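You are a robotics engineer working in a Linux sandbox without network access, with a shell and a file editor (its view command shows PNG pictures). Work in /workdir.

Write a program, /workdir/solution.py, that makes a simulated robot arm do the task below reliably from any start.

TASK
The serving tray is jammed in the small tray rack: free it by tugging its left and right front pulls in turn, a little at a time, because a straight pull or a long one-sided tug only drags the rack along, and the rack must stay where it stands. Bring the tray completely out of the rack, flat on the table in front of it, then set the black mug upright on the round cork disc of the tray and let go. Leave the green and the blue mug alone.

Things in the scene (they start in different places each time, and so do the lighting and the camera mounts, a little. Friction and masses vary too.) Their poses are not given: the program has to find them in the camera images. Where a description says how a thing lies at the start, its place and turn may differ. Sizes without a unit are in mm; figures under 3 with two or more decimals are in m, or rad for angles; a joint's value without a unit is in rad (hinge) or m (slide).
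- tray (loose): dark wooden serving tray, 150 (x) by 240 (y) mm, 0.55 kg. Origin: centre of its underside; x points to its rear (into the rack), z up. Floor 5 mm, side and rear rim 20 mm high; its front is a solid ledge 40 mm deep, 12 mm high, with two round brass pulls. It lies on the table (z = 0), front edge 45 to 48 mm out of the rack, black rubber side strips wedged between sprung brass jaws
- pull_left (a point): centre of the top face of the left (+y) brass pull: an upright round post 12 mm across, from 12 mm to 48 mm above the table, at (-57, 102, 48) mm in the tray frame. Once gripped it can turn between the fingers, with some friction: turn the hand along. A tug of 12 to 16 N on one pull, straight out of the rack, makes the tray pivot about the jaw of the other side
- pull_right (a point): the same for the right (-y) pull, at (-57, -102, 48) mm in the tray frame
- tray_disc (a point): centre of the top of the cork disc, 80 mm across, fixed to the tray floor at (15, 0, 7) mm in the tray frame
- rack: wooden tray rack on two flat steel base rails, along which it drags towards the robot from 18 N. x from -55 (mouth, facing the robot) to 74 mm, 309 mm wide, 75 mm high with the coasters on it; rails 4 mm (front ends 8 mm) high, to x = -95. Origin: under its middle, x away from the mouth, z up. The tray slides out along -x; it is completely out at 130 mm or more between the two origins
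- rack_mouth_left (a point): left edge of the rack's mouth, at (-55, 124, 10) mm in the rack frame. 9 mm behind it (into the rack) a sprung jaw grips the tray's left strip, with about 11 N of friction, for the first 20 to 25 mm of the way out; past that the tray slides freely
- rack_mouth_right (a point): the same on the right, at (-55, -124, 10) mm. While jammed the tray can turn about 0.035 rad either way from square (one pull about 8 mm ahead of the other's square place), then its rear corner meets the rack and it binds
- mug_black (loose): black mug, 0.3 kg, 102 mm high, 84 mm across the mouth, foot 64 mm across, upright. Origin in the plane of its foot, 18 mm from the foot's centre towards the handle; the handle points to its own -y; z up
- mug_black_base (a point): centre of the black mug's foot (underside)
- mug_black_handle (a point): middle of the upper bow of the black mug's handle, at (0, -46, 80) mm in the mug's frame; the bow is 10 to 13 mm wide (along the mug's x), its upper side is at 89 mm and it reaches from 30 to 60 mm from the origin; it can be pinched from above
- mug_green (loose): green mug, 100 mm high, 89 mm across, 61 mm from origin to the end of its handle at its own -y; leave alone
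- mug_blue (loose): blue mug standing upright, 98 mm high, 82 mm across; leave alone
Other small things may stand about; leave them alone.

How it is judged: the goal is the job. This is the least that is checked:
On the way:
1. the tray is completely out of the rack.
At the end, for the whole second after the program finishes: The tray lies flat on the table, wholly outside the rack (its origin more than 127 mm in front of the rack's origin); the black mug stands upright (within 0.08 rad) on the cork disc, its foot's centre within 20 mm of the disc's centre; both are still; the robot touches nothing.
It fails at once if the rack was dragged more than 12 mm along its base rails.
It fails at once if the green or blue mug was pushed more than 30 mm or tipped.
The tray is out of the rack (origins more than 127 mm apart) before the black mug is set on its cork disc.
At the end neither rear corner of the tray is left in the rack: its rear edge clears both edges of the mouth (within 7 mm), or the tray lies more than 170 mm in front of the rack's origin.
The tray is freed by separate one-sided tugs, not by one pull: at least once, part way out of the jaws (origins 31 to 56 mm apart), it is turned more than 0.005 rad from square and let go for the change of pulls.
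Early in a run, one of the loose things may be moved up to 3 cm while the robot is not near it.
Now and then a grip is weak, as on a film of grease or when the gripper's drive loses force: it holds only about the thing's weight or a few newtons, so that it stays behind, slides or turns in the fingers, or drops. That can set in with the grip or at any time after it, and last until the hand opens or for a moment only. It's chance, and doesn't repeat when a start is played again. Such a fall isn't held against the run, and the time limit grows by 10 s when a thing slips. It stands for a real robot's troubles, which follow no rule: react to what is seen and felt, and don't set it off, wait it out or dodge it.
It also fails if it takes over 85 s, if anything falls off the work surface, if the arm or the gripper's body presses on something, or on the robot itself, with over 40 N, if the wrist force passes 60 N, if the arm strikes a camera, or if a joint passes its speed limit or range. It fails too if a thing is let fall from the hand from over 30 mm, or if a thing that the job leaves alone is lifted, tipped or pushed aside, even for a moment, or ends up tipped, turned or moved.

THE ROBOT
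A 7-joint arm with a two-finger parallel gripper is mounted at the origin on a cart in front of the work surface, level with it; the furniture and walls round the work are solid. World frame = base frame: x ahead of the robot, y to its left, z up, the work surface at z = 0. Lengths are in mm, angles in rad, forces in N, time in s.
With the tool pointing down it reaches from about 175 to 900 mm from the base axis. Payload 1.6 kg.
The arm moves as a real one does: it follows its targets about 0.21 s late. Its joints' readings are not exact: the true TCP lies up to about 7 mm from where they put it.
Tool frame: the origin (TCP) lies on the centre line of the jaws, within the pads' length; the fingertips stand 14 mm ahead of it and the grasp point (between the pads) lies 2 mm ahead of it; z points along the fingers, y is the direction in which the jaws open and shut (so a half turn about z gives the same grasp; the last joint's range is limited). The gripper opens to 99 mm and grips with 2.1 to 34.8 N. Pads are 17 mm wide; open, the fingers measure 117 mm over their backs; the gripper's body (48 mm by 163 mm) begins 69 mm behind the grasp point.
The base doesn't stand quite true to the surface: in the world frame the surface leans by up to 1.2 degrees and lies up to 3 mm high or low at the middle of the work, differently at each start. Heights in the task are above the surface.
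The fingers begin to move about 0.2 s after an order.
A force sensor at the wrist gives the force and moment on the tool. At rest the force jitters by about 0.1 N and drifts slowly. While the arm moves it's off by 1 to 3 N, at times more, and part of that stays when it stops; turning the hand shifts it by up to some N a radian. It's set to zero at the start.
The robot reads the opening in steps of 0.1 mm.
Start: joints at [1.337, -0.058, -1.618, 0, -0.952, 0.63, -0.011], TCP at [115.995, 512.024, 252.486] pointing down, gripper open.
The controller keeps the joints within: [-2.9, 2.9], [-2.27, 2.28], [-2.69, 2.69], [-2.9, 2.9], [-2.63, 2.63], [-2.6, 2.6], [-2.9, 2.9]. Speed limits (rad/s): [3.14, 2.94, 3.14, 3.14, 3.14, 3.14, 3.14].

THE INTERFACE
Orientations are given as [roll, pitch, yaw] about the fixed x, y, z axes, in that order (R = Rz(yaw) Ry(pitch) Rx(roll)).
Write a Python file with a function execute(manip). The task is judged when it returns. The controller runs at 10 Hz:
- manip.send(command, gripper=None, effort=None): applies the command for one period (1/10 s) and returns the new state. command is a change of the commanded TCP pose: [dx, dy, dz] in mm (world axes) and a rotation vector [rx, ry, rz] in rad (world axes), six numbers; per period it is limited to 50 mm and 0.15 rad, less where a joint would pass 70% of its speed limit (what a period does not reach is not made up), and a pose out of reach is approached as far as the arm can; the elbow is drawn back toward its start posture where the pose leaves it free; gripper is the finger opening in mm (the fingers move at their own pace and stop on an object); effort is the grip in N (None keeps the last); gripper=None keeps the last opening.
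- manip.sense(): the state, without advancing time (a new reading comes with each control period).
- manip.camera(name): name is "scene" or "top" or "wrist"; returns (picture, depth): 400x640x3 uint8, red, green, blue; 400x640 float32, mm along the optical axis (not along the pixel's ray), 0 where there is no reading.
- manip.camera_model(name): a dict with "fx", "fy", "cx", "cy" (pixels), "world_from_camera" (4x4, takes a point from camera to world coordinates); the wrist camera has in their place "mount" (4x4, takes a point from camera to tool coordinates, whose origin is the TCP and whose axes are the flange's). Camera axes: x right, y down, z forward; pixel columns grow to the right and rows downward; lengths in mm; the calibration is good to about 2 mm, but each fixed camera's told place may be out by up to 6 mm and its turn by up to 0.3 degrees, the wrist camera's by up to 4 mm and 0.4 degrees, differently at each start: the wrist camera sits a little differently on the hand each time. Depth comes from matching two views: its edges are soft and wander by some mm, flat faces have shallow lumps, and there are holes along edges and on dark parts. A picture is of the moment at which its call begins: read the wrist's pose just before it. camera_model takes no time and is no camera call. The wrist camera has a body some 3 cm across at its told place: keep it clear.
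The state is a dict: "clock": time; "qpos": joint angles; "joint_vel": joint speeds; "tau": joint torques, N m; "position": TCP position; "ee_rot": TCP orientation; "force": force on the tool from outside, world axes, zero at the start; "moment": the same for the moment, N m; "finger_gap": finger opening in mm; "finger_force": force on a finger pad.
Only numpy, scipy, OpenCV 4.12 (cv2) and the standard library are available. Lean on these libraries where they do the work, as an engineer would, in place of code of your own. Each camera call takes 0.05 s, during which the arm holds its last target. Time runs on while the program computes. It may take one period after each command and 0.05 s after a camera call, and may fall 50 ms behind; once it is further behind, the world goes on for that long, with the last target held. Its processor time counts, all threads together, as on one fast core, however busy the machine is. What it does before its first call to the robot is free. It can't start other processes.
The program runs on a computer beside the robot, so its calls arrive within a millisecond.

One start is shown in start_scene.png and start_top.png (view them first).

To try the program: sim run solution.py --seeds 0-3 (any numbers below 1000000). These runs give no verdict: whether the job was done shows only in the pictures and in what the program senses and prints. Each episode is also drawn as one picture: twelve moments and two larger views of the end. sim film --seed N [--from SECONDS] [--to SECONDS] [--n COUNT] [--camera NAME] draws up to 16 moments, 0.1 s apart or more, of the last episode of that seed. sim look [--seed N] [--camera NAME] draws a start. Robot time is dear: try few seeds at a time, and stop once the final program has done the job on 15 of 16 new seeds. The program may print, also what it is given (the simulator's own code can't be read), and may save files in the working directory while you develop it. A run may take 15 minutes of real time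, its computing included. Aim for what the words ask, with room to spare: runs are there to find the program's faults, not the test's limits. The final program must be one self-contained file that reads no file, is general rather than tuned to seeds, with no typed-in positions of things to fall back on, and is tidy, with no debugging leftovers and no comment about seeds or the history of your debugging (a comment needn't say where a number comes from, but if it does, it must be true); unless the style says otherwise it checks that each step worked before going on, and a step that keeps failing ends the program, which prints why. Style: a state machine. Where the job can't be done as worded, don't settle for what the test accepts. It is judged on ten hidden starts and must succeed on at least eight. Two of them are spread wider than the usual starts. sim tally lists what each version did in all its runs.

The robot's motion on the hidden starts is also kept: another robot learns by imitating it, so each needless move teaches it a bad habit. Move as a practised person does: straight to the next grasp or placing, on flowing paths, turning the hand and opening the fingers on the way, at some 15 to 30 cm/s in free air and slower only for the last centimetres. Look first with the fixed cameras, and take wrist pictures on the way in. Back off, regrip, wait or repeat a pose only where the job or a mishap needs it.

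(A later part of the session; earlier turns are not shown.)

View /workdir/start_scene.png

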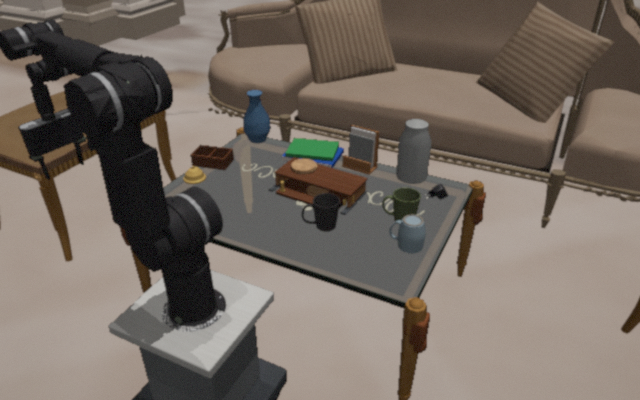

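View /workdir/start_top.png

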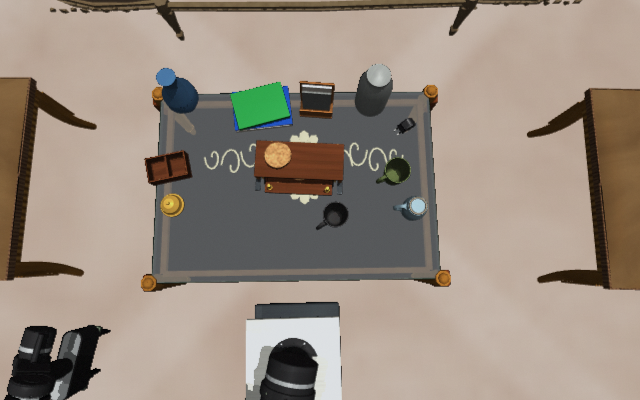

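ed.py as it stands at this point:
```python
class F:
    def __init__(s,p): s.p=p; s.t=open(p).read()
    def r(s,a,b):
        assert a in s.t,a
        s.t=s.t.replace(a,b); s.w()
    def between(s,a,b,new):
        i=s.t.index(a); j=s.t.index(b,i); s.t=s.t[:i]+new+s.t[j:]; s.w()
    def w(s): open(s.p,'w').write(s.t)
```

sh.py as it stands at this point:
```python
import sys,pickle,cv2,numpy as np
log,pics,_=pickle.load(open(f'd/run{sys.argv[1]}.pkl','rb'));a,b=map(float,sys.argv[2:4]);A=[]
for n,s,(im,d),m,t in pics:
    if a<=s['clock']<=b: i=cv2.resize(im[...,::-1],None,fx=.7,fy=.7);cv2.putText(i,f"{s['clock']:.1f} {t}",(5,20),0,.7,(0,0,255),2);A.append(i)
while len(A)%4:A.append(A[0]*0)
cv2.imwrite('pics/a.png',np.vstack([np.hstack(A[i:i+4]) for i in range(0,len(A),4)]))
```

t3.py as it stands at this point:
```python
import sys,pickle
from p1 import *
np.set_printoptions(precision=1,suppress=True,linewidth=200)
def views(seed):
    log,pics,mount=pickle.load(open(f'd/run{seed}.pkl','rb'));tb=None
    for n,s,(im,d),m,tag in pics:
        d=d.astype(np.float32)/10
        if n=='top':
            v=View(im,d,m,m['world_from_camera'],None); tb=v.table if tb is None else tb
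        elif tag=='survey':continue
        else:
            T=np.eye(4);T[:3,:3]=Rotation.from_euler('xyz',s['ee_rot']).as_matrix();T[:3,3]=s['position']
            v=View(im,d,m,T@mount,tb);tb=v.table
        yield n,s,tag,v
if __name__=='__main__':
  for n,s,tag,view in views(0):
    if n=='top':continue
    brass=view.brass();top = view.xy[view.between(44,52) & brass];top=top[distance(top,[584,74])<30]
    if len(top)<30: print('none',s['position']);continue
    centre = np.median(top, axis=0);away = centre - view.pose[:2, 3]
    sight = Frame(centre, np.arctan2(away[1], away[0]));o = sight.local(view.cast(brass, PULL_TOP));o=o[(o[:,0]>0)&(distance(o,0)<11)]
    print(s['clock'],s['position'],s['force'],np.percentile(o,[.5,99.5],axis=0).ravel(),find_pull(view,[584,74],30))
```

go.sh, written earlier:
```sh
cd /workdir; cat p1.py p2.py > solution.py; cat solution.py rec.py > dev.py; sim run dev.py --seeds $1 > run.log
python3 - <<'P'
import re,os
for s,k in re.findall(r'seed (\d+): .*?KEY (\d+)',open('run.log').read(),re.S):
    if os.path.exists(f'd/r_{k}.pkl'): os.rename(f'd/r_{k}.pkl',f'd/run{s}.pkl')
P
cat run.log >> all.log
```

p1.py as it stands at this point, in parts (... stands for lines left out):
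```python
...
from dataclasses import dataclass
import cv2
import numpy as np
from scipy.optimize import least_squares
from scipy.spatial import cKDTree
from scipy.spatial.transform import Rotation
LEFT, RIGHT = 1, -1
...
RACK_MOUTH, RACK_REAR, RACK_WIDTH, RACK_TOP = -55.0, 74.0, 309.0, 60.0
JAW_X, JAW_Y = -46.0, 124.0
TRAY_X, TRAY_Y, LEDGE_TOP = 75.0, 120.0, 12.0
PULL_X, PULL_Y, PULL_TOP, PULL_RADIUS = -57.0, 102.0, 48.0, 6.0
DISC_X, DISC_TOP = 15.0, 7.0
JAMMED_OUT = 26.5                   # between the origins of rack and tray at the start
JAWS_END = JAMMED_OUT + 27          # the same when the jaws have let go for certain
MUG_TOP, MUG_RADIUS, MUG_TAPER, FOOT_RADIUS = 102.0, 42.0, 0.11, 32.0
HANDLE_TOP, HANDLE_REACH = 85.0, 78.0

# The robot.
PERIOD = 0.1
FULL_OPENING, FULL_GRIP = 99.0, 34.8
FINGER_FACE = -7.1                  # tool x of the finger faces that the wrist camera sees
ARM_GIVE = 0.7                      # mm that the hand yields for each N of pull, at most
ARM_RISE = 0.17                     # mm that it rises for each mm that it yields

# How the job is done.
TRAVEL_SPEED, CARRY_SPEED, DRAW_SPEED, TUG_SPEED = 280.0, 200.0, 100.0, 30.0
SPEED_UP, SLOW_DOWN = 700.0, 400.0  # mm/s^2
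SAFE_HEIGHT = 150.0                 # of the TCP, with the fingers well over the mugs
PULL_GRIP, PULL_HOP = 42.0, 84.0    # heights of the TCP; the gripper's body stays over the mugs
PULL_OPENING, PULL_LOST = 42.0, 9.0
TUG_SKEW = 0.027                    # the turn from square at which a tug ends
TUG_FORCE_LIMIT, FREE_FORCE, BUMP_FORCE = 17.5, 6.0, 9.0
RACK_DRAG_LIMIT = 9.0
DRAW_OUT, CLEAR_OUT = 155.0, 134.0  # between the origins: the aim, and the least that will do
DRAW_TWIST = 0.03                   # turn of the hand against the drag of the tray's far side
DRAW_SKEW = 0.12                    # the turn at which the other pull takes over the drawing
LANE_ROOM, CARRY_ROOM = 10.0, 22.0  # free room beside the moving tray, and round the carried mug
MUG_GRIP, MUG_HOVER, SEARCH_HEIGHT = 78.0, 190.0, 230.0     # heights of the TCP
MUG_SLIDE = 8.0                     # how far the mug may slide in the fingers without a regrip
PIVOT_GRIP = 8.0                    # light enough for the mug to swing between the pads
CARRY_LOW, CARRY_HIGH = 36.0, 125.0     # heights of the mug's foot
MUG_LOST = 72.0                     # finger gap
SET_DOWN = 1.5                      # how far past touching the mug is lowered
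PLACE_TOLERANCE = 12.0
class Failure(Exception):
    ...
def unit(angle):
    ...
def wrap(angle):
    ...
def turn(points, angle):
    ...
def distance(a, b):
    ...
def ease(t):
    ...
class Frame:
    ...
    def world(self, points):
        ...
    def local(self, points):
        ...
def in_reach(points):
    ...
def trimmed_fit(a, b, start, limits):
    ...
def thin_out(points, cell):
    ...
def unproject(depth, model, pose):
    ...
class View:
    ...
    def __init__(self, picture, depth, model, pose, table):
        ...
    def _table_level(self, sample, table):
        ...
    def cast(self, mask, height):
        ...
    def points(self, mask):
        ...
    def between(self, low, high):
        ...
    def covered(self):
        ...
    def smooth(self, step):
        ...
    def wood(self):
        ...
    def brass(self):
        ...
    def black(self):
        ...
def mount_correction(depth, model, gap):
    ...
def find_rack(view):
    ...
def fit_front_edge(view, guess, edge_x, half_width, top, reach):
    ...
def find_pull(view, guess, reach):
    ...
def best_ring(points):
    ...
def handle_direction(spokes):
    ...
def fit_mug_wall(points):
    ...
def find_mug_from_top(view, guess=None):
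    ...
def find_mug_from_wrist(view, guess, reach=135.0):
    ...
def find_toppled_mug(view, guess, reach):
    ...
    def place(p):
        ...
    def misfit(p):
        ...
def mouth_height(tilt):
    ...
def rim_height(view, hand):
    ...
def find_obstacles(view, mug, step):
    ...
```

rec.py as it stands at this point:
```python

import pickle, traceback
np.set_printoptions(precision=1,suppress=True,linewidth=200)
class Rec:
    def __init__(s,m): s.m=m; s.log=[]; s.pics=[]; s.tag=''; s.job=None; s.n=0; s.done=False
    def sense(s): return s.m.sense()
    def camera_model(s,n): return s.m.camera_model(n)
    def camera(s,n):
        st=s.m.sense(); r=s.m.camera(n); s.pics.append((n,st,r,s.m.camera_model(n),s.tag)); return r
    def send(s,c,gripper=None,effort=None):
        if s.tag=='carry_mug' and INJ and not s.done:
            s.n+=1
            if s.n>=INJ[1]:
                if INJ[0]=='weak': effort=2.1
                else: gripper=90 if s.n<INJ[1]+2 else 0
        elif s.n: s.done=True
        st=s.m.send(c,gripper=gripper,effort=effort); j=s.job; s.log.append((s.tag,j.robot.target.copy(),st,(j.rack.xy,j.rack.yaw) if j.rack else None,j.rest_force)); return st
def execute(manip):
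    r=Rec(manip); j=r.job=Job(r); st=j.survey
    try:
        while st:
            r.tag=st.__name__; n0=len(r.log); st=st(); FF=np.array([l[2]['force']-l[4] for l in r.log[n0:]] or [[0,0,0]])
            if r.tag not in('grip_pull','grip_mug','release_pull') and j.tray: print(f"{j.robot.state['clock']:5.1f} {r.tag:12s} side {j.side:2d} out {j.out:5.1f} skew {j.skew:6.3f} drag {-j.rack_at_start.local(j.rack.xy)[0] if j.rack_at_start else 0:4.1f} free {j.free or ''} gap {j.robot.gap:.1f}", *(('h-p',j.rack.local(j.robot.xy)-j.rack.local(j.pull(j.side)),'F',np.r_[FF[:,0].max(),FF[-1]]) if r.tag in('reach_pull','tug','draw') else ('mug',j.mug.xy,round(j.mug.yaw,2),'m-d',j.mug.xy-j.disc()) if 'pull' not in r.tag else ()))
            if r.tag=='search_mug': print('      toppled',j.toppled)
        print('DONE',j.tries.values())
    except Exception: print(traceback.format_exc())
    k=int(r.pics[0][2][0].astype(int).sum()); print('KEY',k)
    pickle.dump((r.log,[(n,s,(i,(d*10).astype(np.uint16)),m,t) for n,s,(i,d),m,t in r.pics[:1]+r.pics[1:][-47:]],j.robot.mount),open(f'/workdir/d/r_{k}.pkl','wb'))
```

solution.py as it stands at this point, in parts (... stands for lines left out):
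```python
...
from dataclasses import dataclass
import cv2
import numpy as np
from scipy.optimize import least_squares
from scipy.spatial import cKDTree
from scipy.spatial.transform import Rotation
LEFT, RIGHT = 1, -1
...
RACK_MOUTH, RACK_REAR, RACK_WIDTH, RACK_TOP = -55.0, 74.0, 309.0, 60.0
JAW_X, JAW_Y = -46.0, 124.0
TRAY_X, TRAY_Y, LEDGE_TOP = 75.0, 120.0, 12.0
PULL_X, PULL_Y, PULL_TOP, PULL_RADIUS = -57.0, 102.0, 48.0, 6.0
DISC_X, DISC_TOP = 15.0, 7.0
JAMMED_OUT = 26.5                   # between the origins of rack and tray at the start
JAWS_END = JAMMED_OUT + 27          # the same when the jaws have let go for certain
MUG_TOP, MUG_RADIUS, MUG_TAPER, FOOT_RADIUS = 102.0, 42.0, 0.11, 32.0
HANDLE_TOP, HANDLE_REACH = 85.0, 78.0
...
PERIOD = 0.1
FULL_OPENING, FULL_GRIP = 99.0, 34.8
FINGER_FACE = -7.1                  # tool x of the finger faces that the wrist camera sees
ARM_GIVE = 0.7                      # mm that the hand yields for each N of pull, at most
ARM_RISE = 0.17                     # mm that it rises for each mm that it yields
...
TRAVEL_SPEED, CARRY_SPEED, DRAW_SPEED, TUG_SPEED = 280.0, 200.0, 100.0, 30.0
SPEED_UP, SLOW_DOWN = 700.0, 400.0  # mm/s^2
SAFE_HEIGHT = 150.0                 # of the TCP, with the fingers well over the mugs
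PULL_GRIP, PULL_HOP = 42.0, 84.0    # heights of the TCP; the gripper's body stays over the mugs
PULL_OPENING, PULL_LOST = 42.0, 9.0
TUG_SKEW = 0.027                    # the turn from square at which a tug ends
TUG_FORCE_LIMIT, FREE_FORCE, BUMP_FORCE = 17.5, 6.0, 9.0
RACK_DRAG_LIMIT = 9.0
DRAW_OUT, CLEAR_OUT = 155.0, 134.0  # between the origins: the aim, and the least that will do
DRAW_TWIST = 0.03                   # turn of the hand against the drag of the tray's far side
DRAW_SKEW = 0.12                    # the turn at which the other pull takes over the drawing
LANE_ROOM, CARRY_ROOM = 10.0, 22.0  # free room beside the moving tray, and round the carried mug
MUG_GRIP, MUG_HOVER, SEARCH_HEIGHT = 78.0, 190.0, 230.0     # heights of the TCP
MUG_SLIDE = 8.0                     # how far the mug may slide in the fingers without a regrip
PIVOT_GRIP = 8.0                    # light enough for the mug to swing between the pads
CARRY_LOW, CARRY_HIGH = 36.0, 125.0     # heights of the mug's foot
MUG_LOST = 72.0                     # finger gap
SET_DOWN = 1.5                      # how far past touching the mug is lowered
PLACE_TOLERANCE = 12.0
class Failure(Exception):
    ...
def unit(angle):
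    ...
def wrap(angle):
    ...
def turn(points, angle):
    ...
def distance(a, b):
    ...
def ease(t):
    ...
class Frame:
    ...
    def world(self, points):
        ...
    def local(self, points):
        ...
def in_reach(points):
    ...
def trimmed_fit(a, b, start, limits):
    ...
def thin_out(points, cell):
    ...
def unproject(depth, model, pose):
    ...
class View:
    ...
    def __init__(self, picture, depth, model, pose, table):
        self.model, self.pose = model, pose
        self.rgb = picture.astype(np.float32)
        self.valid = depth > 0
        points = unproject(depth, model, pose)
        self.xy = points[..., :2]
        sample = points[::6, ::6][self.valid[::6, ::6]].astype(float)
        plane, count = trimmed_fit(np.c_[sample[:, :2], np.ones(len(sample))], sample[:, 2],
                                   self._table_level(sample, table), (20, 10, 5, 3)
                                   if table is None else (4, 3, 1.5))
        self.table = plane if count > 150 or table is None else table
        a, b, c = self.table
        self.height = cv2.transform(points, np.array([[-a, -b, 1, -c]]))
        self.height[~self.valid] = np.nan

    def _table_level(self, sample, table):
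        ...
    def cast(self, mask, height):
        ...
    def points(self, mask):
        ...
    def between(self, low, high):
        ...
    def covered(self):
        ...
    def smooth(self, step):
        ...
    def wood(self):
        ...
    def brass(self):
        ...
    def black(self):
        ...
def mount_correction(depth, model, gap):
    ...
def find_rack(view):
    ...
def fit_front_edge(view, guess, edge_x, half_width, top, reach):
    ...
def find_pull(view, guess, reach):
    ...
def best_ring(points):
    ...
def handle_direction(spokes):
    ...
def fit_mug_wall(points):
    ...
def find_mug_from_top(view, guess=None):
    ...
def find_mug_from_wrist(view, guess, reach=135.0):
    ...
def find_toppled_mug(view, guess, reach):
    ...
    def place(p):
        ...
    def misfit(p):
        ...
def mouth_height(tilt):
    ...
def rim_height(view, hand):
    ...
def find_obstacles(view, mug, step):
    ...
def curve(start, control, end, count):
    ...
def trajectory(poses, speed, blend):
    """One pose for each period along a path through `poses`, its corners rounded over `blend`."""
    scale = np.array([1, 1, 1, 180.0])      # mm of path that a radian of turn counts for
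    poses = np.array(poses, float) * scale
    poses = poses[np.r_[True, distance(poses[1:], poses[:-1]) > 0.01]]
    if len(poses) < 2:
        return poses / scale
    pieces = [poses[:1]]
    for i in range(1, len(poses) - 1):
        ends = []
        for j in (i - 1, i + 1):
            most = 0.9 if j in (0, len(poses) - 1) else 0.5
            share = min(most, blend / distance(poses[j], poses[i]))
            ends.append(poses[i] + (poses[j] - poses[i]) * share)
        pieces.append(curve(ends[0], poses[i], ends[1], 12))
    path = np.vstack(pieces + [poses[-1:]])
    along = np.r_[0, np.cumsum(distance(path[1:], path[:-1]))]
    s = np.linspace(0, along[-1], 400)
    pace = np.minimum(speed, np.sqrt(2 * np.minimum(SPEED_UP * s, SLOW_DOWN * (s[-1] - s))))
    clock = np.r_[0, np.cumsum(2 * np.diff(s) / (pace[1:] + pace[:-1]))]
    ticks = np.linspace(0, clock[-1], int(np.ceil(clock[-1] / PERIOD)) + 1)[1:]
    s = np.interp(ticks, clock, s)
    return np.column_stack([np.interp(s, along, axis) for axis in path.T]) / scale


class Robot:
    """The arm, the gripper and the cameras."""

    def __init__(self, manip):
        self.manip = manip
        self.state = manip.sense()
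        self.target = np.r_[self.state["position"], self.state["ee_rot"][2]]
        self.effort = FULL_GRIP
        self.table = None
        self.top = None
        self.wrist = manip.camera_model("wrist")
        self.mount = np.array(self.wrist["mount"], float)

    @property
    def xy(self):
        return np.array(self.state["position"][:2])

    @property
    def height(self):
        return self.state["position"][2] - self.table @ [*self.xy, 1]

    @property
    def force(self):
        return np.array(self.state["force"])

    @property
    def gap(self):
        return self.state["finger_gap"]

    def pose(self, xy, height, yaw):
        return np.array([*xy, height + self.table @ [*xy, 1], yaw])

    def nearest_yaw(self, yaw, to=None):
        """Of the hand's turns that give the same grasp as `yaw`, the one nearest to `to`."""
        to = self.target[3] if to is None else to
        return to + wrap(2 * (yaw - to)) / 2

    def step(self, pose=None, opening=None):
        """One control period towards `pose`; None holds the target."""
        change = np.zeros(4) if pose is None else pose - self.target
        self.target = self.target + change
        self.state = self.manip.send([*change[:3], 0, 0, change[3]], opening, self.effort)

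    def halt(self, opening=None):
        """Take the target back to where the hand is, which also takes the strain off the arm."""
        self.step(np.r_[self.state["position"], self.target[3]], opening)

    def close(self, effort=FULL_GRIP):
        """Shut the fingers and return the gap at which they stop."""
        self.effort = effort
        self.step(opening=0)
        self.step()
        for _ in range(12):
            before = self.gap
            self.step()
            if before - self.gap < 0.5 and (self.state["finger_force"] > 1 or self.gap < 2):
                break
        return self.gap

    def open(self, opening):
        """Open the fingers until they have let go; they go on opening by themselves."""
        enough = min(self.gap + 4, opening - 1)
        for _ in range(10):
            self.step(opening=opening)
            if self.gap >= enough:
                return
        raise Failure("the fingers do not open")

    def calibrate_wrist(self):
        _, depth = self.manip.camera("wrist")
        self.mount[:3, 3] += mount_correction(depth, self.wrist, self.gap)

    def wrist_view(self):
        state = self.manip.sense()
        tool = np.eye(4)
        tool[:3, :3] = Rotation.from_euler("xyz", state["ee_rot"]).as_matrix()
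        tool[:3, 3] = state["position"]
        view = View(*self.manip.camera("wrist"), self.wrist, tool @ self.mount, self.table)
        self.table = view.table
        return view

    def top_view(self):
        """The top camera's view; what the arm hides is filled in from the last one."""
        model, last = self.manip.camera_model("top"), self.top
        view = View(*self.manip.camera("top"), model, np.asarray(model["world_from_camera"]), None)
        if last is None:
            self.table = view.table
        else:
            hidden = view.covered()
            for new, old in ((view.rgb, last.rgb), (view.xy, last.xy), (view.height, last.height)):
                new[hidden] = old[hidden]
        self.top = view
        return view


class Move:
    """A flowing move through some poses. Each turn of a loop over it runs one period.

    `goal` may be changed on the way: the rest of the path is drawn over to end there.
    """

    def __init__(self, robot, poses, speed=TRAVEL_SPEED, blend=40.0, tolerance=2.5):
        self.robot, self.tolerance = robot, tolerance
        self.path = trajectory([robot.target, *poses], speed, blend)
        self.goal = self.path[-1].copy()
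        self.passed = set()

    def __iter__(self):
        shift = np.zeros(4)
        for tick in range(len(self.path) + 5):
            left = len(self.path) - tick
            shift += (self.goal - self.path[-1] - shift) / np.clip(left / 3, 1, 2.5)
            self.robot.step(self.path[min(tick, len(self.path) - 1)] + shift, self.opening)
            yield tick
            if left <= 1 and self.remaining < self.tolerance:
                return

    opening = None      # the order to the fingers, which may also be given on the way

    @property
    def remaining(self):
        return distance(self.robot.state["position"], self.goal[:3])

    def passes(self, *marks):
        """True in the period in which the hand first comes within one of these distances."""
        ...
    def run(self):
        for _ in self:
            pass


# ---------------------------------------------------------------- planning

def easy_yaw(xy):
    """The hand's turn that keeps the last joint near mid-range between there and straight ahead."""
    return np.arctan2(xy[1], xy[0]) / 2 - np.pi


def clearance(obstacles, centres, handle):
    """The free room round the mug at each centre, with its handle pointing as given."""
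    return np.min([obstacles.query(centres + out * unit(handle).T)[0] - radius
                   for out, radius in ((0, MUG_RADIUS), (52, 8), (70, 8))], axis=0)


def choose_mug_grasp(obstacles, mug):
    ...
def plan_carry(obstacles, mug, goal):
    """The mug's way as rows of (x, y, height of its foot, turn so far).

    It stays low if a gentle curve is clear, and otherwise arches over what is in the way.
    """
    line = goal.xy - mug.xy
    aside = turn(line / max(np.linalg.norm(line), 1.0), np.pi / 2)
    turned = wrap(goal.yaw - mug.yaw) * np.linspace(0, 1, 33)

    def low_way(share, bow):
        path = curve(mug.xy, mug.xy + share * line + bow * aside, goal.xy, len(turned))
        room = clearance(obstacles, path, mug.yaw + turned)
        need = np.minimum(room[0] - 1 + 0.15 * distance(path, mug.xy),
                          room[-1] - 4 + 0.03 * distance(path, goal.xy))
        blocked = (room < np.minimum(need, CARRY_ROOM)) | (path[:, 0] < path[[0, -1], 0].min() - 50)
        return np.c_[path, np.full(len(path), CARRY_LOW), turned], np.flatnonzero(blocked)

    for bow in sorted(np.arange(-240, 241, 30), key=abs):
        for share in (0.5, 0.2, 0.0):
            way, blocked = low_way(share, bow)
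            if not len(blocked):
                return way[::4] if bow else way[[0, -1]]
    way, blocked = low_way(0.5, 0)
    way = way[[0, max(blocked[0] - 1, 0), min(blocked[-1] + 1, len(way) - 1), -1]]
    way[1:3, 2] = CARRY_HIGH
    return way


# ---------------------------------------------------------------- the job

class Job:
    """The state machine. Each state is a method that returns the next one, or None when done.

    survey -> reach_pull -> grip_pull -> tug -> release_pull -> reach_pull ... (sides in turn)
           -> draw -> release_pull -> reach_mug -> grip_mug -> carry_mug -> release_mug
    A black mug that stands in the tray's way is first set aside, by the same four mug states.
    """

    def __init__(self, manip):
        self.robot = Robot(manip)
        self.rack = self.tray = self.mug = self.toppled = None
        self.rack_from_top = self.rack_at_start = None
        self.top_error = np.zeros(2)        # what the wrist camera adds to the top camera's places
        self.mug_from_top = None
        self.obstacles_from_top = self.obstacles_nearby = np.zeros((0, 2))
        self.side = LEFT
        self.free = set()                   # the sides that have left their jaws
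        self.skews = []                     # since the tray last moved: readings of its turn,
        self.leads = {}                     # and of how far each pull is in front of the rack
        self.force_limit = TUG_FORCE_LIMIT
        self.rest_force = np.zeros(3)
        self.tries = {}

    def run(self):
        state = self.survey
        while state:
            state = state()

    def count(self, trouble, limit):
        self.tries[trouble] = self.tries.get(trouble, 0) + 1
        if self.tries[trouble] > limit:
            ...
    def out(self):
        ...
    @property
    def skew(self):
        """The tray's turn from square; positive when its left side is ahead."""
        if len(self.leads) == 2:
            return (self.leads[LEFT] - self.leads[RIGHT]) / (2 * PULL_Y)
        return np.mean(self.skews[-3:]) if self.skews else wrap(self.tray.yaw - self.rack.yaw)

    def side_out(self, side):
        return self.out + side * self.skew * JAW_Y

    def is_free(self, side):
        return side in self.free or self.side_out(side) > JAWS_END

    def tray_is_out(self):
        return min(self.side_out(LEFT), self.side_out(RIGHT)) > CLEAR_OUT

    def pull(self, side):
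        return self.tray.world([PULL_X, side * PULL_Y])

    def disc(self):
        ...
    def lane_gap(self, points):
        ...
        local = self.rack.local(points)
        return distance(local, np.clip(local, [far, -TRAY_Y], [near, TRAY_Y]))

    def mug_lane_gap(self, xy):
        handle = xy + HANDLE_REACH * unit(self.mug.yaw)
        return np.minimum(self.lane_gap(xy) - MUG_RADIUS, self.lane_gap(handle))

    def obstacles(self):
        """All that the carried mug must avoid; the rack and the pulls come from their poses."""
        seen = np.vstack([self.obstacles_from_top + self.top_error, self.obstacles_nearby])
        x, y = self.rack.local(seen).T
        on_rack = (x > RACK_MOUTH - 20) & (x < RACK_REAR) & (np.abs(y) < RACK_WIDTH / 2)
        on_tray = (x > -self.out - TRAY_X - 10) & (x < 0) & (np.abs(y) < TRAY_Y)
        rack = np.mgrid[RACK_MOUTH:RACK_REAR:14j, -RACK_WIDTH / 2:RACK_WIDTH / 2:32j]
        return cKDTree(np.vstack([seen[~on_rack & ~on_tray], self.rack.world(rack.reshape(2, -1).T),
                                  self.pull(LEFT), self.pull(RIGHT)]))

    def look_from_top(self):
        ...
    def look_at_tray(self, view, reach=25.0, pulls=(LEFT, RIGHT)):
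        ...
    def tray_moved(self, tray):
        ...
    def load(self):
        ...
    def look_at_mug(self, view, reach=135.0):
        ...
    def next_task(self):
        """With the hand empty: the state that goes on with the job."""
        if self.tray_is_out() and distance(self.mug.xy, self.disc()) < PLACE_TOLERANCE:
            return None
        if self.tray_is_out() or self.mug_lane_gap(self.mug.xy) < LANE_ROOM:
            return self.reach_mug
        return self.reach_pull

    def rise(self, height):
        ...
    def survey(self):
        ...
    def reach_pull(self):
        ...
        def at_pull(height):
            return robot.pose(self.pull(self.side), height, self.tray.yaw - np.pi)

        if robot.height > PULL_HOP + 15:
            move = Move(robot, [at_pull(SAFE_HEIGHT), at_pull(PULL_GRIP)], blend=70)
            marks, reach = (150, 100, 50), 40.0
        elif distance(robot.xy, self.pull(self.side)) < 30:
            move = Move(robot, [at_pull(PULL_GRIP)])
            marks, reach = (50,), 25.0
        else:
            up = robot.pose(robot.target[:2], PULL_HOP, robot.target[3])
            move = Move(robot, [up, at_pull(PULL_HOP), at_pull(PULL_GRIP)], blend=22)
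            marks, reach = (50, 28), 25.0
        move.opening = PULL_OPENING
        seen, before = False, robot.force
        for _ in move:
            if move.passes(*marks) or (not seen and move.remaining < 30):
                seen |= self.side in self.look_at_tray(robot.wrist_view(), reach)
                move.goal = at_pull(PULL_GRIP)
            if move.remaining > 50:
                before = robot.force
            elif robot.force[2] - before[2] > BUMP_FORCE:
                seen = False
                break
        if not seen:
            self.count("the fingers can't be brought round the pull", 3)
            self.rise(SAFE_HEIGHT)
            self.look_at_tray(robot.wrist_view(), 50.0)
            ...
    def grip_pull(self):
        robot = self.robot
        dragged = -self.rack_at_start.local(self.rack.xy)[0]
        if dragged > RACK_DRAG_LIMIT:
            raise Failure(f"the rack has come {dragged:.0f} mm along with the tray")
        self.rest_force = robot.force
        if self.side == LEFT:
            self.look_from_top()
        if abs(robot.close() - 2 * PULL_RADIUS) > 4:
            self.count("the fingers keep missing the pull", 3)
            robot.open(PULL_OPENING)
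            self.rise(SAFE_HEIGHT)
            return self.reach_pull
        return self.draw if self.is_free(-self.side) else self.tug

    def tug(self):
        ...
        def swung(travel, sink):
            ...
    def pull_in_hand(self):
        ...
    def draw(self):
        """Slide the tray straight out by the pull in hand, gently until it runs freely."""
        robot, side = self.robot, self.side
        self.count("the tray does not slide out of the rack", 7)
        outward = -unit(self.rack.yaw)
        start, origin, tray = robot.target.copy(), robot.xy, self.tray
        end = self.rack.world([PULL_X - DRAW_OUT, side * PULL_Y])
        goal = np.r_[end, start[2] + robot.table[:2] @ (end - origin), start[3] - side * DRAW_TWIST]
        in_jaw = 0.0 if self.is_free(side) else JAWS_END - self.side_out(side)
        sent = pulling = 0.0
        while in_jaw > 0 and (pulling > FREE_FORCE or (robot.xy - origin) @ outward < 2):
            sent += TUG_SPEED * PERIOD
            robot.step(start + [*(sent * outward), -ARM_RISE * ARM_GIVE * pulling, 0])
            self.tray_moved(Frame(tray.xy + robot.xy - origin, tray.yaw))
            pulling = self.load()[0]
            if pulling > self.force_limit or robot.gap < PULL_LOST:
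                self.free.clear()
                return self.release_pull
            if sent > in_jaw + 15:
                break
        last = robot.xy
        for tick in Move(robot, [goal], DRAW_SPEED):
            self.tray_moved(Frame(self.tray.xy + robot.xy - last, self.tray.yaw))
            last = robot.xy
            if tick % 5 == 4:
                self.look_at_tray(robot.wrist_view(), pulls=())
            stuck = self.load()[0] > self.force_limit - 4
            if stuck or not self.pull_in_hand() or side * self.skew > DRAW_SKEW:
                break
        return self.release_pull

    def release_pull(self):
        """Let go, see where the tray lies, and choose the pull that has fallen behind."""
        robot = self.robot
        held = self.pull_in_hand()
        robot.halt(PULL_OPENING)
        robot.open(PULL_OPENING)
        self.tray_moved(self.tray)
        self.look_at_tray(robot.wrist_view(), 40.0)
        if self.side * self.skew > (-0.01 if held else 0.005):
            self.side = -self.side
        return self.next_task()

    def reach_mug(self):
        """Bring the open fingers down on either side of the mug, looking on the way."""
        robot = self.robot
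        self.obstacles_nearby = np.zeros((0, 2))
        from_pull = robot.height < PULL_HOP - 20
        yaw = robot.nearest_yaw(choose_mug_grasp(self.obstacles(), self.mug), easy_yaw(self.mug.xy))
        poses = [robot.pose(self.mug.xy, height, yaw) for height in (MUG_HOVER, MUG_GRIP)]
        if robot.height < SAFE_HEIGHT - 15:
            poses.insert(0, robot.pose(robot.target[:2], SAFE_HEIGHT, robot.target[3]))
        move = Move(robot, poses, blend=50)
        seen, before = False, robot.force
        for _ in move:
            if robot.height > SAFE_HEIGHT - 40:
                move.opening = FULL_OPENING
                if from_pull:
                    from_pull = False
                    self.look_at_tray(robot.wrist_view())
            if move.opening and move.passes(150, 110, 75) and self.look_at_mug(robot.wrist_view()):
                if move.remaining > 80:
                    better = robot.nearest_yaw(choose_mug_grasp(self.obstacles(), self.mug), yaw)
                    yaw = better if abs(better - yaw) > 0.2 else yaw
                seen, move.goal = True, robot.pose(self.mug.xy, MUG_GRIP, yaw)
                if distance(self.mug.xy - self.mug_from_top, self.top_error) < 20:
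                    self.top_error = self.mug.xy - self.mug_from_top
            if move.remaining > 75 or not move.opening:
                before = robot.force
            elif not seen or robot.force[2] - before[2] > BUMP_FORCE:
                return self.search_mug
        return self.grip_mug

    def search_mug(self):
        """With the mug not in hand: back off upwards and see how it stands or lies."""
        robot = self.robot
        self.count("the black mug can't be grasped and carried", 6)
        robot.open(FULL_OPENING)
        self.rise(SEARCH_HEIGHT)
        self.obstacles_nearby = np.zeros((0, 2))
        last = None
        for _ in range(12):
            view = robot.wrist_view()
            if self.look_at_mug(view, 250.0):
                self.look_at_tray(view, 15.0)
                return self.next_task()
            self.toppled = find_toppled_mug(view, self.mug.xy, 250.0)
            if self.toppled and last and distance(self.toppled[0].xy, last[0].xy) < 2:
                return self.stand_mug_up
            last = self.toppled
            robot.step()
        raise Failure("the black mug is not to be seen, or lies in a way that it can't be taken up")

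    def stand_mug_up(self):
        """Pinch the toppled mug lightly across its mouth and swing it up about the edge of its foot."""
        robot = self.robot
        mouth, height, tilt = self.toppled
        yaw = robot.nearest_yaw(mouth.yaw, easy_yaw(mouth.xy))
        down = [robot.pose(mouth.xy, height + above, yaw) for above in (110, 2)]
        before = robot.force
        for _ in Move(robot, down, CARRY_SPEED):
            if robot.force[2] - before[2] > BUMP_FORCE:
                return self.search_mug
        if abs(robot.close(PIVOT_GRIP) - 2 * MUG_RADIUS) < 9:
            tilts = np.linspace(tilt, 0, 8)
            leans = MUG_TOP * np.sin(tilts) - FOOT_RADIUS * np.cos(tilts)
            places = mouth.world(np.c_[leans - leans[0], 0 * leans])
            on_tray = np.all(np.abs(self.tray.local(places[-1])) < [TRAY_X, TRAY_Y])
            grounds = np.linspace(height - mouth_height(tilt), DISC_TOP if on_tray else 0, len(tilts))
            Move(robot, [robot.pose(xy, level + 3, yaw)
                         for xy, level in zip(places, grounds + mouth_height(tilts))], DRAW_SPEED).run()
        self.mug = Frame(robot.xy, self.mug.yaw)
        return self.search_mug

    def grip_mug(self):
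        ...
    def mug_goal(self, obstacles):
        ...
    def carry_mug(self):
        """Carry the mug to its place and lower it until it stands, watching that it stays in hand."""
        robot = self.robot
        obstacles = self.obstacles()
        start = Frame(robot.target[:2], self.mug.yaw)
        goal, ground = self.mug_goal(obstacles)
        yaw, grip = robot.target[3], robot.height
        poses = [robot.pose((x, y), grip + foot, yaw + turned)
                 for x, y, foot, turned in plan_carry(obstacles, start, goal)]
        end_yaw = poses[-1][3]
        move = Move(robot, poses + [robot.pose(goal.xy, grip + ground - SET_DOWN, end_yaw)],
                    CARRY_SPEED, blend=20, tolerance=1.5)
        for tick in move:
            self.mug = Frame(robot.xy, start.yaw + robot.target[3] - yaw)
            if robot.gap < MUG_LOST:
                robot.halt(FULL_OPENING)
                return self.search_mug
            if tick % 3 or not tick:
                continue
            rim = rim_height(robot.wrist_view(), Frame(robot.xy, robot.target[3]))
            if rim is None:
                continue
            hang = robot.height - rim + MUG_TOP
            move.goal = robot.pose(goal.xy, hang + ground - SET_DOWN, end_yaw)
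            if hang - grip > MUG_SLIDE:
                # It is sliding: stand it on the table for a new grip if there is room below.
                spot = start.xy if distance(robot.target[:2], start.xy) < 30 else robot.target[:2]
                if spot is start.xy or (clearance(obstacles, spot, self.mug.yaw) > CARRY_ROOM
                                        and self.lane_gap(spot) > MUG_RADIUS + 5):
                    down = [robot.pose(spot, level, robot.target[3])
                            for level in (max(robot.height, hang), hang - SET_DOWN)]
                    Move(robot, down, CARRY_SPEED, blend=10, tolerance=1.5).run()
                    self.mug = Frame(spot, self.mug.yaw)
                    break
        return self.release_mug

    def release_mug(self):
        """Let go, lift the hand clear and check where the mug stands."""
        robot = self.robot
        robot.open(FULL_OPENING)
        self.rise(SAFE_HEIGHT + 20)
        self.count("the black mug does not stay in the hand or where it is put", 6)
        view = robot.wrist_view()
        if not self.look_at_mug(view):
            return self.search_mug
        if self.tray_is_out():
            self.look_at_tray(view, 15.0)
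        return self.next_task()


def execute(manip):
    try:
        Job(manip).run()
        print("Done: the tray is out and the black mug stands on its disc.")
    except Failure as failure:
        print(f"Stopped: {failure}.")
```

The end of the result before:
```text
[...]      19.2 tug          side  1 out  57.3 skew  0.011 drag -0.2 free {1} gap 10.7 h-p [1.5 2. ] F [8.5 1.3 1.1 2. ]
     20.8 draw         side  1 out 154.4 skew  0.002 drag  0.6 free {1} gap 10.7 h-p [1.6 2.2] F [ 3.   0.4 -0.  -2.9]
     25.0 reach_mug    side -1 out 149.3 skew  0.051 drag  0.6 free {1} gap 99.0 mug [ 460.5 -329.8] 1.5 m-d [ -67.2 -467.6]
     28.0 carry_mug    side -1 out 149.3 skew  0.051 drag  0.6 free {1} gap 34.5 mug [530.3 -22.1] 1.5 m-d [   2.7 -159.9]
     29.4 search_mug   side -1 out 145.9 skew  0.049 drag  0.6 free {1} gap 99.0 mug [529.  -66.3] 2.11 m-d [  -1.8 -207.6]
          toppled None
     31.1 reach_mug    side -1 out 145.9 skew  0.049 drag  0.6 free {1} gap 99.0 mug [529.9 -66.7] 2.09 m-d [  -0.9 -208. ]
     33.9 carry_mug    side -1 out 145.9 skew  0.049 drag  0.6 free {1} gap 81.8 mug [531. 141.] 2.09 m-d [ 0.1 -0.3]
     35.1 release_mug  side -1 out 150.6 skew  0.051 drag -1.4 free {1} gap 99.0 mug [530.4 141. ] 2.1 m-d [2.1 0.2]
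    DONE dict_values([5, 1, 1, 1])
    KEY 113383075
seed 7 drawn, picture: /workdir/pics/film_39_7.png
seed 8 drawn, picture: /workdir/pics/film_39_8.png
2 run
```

```bash
cd /workdir; python3 - <<'E'
from ed import F
a=F('p1.py');b=F('p2.py')
b.between('    def release_pull','    def reach_mug','''    def release_pull(self):
        """Let go and see how far the tray came; change sides unless the fingers slipped."""
        robot = self.robot
        hand = robot.xy
        robot.halt(PULL_OPENING)
        robot.open(PULL_OPENING)
        self.tray_moved(self.tray)
        self.look_at_tray(robot.wrist_view(), 40.0)
        self.tray_out = min(self.side_out(LEFT), self.side_out(RIGHT)) > CLEAR_OUT
        hand_came, pull_came = (self.gripped_at - [hand, self.pull(self.side)]) @ unit(self.rack.yaw)
        slipped = hand_came - pull_came > np.clip(hand_came / 2, 2, 6)
        if self.side * self.skew > (TUG_SKEW / 2 if slipped else -TUG_SKEW / 3):
            self.side = -self.side
        return self.next_task()

''')
b.between('    def tray_is_out','    def pull(','')
b.r('self.tray_is_out()','self.tray_out')
b.r('''        self.rest_force = np.zeros(3)
''','''        self.rest_force = np.zeros(3)       # the wrist's reading, and the hand's place,
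        self.gripped_at = None              # as the fingers closed on the pull
        self.tray_out = False
''')
b.r('        self.rest_force = robot.force\n','        self.rest_force, self.gripped_at = robot.force, robot.xy\n')
b.between('def easy_yaw','def clearance','')
b.r('''    def step(self''','''    def grasp_yaw(self, yaw, xy):
        """The same, but keeping the last joint in range from `xy` to straight ahead."""
        bearings = np.array([np.arctan2(xy[1], xy[0]), 0.0])
        nearest = self.nearest_yaw(yaw, self.target[3])
        if np.all(np.abs(bearings - np.pi - nearest) < LAST_JOINT_RANGE):
            return nearest
        return self.nearest_yaw(yaw, bearings.mean() - np.pi)

    def step(self''')
b.r('''    def nearest_yaw(self, yaw, to=None):''','''    @staticmethod
    def nearest_yaw(yaw, to):''')
b.r('        to = self.target[3] if to is None else to\n','')
b.r('"""The same, but keeping the last joint in range from','"""The least turn to that grasp which keeps the last joint in range from')
a.r('FINGER_FACE =','LAST_JOINT_RANGE = 2.3              # with room to spare; its angle is bearing - pi - yaw\nFINGER_FACE =')
b.r('robot.nearest_yaw(mouth.yaw, easy_yaw(mouth.xy))','robot.grasp_yaw(mouth.yaw, mouth.xy)')
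b.r('robot.nearest_yaw(choose_mug_grasp(self.obstacles(), self.mug), easy_yaw(self.mug.xy))','robot.grasp_yaw(choose_mug_grasp(self.obstacles(), self.mug), self.mug.xy)')
b.r('                robot.halt(FULL_OPENING)\n','')
b.between('            if hang - grip > MUG_SLIDE:','    def release_mug','''            if hang - grip > MUG_SLIDE:
                # It is sliding: stand it on the table for a new grip, if there is room below.
                here = robot.target[:2]
                if distance(here, start.xy) < 30:
                    return self.put_down(start.xy, hang)
                if (clearance(obstacles, here, self.mug.yaw) > CARRY_ROOM
                        and self.lane_gap(here) > MUG_RADIUS + 5):
                    return self.put_down(here, hang)
        return self.release_mug

    def put_down(self, spot, hang):
        """Lower the mug, whose foot hangs so far below the TCP, onto the table: the next state."""
        robot = self.robot
        self.mug = Frame(spot, self.mug.yaw)
        down = [robot.pose(spot, height, robot.target[3])
                for height in (max(robot.height, hang), hang - SET_DOWN)]
        before = robot.force
        for _ in Move(robot, down, CARRY_SPEED, blend=10, tolerance=1.5):
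            if robot.gap < MUG_LOST:
                return self.search_mug
            if robot.force[2] - before[2] > BUMP_FORCE and robot.height < hang + 15:
                break
        return self.release_mug

''')
E
cat > topple.py <<'E'

def execute(manip):
    r=Rec(manip); j=r.job=Job(r); rb=j.robot
    r.tag='survey'; j.survey(); r.tag='reach_mug'; st=j.reach_mug
    while st!=j.carry_mug: st=st()
    Move(rb,[rb.pose(rb.xy,110,rb.target[3]),rb.pose([440,-130],110,rb.target[3])]).run()
    ax=np.array(AX)
    for i in range(10): manip.send([0,0,-2,*(ax/10)])
    for i in range(3): rb.step()
    rb.open(99);rb.step();rb.step();j.rise(200)
    for i in range(10): manip.send([0,0,2,*(-ax/10)])
    rb.step();j.mug=Frame(rb.xy,j.mug.yaw); st=j.search_mug
    try:
        while st in(j.search_mug,j.stand_mug_up):
            r.tag=st.__name__; st=st(); print(rb.state['clock'],r.tag,j.toppled,j.mug,rb.gap)
    except Exception: print(traceback.format_exc())
    k=int(r.pics[0][2][0].astype(int).sum()); print('KEY',k)
    pickle.dump((r.log,[(n,s,(i,(d*10).astype(np.uint16)),m,t) for n,s,(i,d),m,t in r.pics[:47]],j.robot.mount),open(f'/workdir/d/r_{k}.pkl','wb'))
E
sed 's/rec.py >/rec.py topple.py >/; s/INJ=${2:-None}/INJ=None;AX=$2/' go.sh > got.sh
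bash got.sh 3 "(0,-0.8,0)"; cat run.log; python3 sh.py 3 6 99; cp pics/a.png pics/b.png; bash got.sh 7 "(0.8,0,0)"; cat run.log;  python3 sh.py 7 6 99
```

View /workdir/pics/b.png

View /workdir/pics/a.png

```text
seed 3: ran (12.41 s, 0.11 s of it while the program computed)
  peaks (forces smoothed over 0.04 s; joint_speed as a share of its limit): {'wrist_N': 6.5, 'joint_speed': 0.5}
  printed:
    11.0 search_mug None Frame(xy=array([ 485.5, -133.4]), yaw=np.float64(1.251234719249442)) 98.988
    KEY 105983955
seed 3 drawn, picture: /workdir/pics/film_40_3.png
1 run
seed 7: ran (19.32 s, 0.33 s of it while the program computed)
  peaks (forces smoothed over 0.04 s; joint_speed as a share of its limit): {'wrist_N': 8.79, 'joint_speed': 0.35}
  printed:
    12.0833 search_mug (Frame(xy=array([ 439.2, -218.1]), yaw=np.float64(-1.5879496946721618)), np.float64(45.61752096394023), np.float64(1.4411506858616394)) Frame(xy=array([ 438.7, -129. ]), yaw=np.float64(1.31634194609796)) 98.988
    16.575 stand_mug_up (Frame(xy=array([ 439.2, -218.1]), yaw=np.float64(-1.5879496946721618)), np.float64(45.61752096394023), np.float64(1.4411506858616394)) Frame(xy=array([442.1, -90.6]), yaw=np.float64(1.31634194609796)) 83.22
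    17.975 search_mug (Frame(xy=array([ 439.2, -218.1]), yaw=np.float64(-1.5879496946721618)), np.float64(45.61752096394023), np.float64(1.4411506858616394)) Frame(xy=array([438.1, -96.9]), yaw=np.float64(1.32247643104018)) 98.988
    KEY 97699203
seed 7 drawn, picture: /workdir/pics/film_41_7.png
1 run
```

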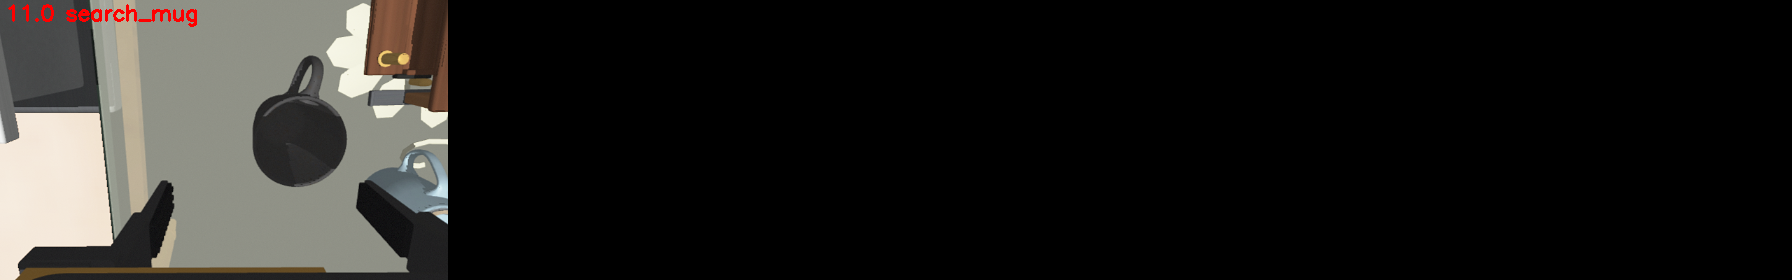

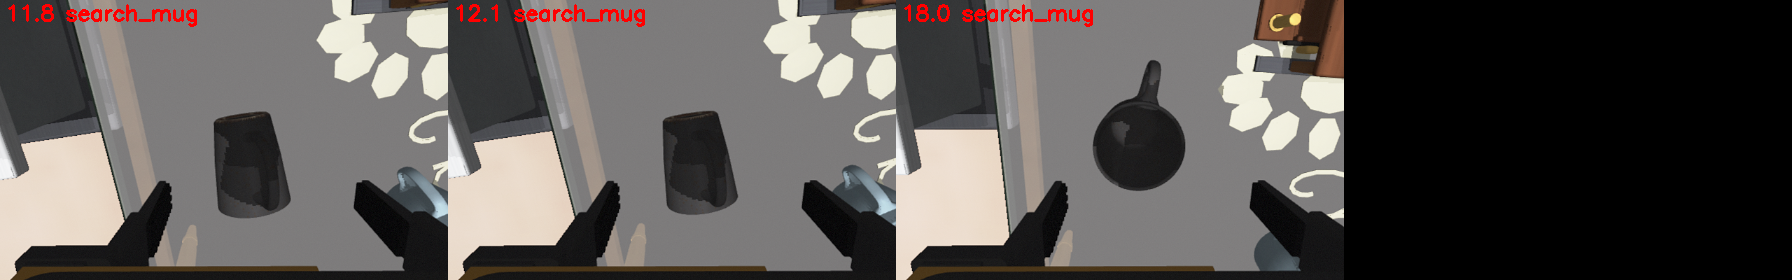

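```bash
cd /workdir; python3 - <<'E'
from ed import F
a=F('p1.py');b=F('p2.py')
b.r('''    opening = None      # the order to the fingers, which may also be given on the way

''','')
b.r('''        self.passed = set()
''','''        self.opening = None
        self.passed = set()
''')
b.r('''drawn over to end there.
''','''drawn over to end there.
    So may `opening`, the order to the fingers.
''')
b.r('''    def obstacles(self):''','''    def draw_distance(self):
        """How far out the tray is to come: less than usual if something stands in front of it."""
        x, y = self.rack.local(self.obstacles_from_top + self.top_error).T
        room = -x - TRAY_X
        ahead = room > self.out + 15
        if np.sum(ahead & (np.abs(y) < TRAY_Y - 10) & (room < CLEAR_OUT - 10)) > 15:
            raise Failure("something that must be left alone stands in the tray's way")
        room = np.sort(room[ahead & (np.abs(y) < TRAY_Y + 5)])
        return np.clip(room[2] - LANE_ROOM, CLEAR_OUT + 6, DRAW_OUT) if len(room) > 5 else DRAW_OUT

    def obstacles(self):''')
b.r('PULL_X - DRAW_OUT, side','PULL_X - self.draw_distance(), side')
b.r('''            state = state()
''','''            state = state()
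        print(f"Done: the tray lies {self.out:.0f} mm in front of the rack, {self.skew:.2f} rad from "
              f"square; the mug stands {distance(self.mug.xy, self.disc()):.0f} mm from the disc's "
              f"centre; the rack is {abs(self.dragged):.0f} mm from where it was first seen.")
''')
b.r('''        print("Done: the tray is out and the black mug stands on its disc.")
''','')
b.r('''        dragged = -self.rack_at_start.local(self.rack.xy)[0]
        if dragged > RACK_DRAG_LIMIT:
            raise Failure(f"the rack has come {dragged''','''        if self.dragged > RACK_DRAG_LIMIT:
            raise Failure(f"the rack has come {self.dragged''')
b.r('''    def side_out(''','''    @property
    def dragged(self):
        return -self.rack_at_start.local(self.rack.xy)[0]

    def side_out(''')
b.r('''by the same four mug states.
''','''by the same four mug states.
    A mug that is missed or lost leads to search_mug and, if it has toppled, to stand_mug_up.
''')
b.r('''        if self.side * self.skew > (TUG''','''        if slipped:
            print("The pull slipped in the fingers.")
        if self.side * self.skew > (TUG''')
b.r('''        self.mug = Frame(spot, self.mug.yaw)
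''','''        print("The mug is sliding in the fingers: putting it down.")
        self.mug = Frame(spot, self.mug.yaw)
''')
b.r('''        robot.open(FULL_OPENING)
        self.rise(SEARCH''','''        print("The mug is not where it should be: looking for it.")
        robot.open(FULL_OPENING)
        self.rise(SEARCH''')
b.r('''            self.rise(SAFE_HEIGHT)
            self.look_at_tray''','''            print("The pull is not where it should be: looking for it.")
            self.rise(SAFE_HEIGHT)
            self.look_at_tray''')
a.between('        plane, count = trimmed_fit','        self.table = plane','''        limits = (20, 10, 5, 3) if table is None else (4, 3, 1.5)
        plane, count = trimmed_fit(np.c_[sample[:, :2], np.ones(len(sample))], sample[:, 2],
                                   self._table_level(sample, table), limits)
''')
E
cat p1.py p2.py > solution.py; python3 - <<'E'
from t3 import *
import solution as S
for sd in (1,2,4,5,6,8,31,66):
    log=pickle.load(open(f'd/run{sd}.pkl','rb'))[0];o={}
    for tag in('reach_pull','reach_mug','carry_mug','release_mug'):
        f=np.array([l[2]['force'] for l in log if l[0]==tag]);o[tag]=abs(f-np.median(f,0)).max(0)
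    last=None;n=[]
    for k,s,tag,v in views(sd):
        if k!='top':continue
        if last is None:r=find_rack(v)
        else:
            h=v.covered();v.rgb[h]=last.rgb[h];v.xy[h]=last.xy[h];v.height[h]=last.height[h]
        last=v;x,y=r.local(find_obstacles(v,find_mug_from_top(v),np.inf)).T;n.append(int(((x<-140)&(x>-260)&(abs(y)<125)).sum()))
    print(sd,*o.values(),'q',abs(np.array([l[2]['qpos'] for l in log])).max(0),n)
E
sim run solution.py --seeds 100-103
```

```text
1 [3.1 2.8 2.6] [2.4 3.2 3. ] [2.  1.7 9.2] [1.4 0.8 3.2] q [1.3 0.3 2.  0.  1.  0.6 1.5] [0, 0, 0, 0, 0]
2 [2.2 3.2 2.8] [1.8 3.5 1.9] [2.5 1.7 9.1] [2.5 1.3 6.2] q [1.3 0.5 2.2 0.  1.  0.7 1.5] [0, 0, 0, 0]
4 [2.4 3.  3.3] [3.  2.8 2.5] [2.9 1.3 8.6] [0.8 1.2 2.3] q [1.3 0.5 1.8 0.  1.  0.7 1.6] [0, 0, 0, 0, 0]
5 [3.1 2.5 3. ] [4.6 3.  3.2] [3.  2.1 9.3] [2.  1.3 5.3] q [1.3 0.5 2.1 0.  1.1 0.6 1.9] [0, 0, 0, 0, 0]
6 [2.4 2.6 2.5] [2.1 3.5 2.8] [1.9 1.7 8.5] [ 2.1  3.1 12.2] q [1.3 0.3 1.9 0.  1.  0.6 1.1] [0, 0, 0, 0]
8 [3.1 2.4 2.5] [3.3 2.1 2.5] [2.2 3.3 8.9] [1.3 1.4 2.7] q [1.3 0.4 1.9 0.  1.  0.6 1.4] [0, 0, 0, 0]
31 [3.4 3.2 2.2] [2.1 3.2 4.1] [2.2 2.3 9.1] [1.5 1.2 3. ] q [1.3 0.5 2.  0.  1.1 0.6 0.7] [0, 0, 0, 0]
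66 [2.3 2.6 2.4] [2.4 2.8 2.5] [ 2.6  2.1 10.1] [2.5 2.3 7.9] q [1.3 0.5 2.  0.  1.1 0.6 1.1] [0, 0, 0, 0, 0]
seed 100: ran (37.1 s)
  peaks (forces smoothed over 0.04 s; joint_speed as a share of its limit): {'wrist_N': 15.45, 'joint_speed': 0.41}
  printed:
    The pull slipped in the fingers.
    Done: the tray lies 157 mm in front of the rack, 0.02 rad from square; the mug stands 2 mm from the disc's centre; the rack is 2 mm from where it was first seen.
seed 101: ran (31.05 s)
  peaks (forces smoothed over 0.04 s; joint_speed as a share of its limit): {'wrist_N': 14.36, 'joint_speed': 0.18}
  printed:
    Done: the tray lies 159 mm in front of the rack, -0.04 rad from square; the mug stands 3 mm from the disc's centre; the rack is 1 mm from where it was first seen.
seed 102: ran (36.45 s)
  peaks (forces smoothed over 0.04 s; joint_speed as a share of its limit): {'wrist_N': 15.58, 'joint_speed': 0.22}
  printed:
    The pull slipped in the fingers.
    Done: the tray lies 152 mm in front of the rack, -0.01 rad from square; the mug stands 3 mm from the disc's centre; the rack is 1 mm from where it was first seen.
seed 103: ran (34.75 s)
  peaks (forces smoothed over 0.04 s; joint_speed as a share of its limit): {'wrist_N': 17.07, 'joint_speed': 0.2}
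  printed:
    The pull slipped in the fingers.
    Done: the tray lies 153 mm in front of the rack, 0.02 rad from square; the mug stands 10 mm from the disc's centre; the rack is 1 mm from where it was first seen.
seed 100 drawn, picture: /workdir/pics/film_45_100.png
seed 101 drawn, picture: /workdir/pics/film_45_101.png
seed 102 drawn, picture: /workdir/pics/film_45_102.png
seed 103 drawn, picture: /workdir/pics/film_45_103.png
4 run
```

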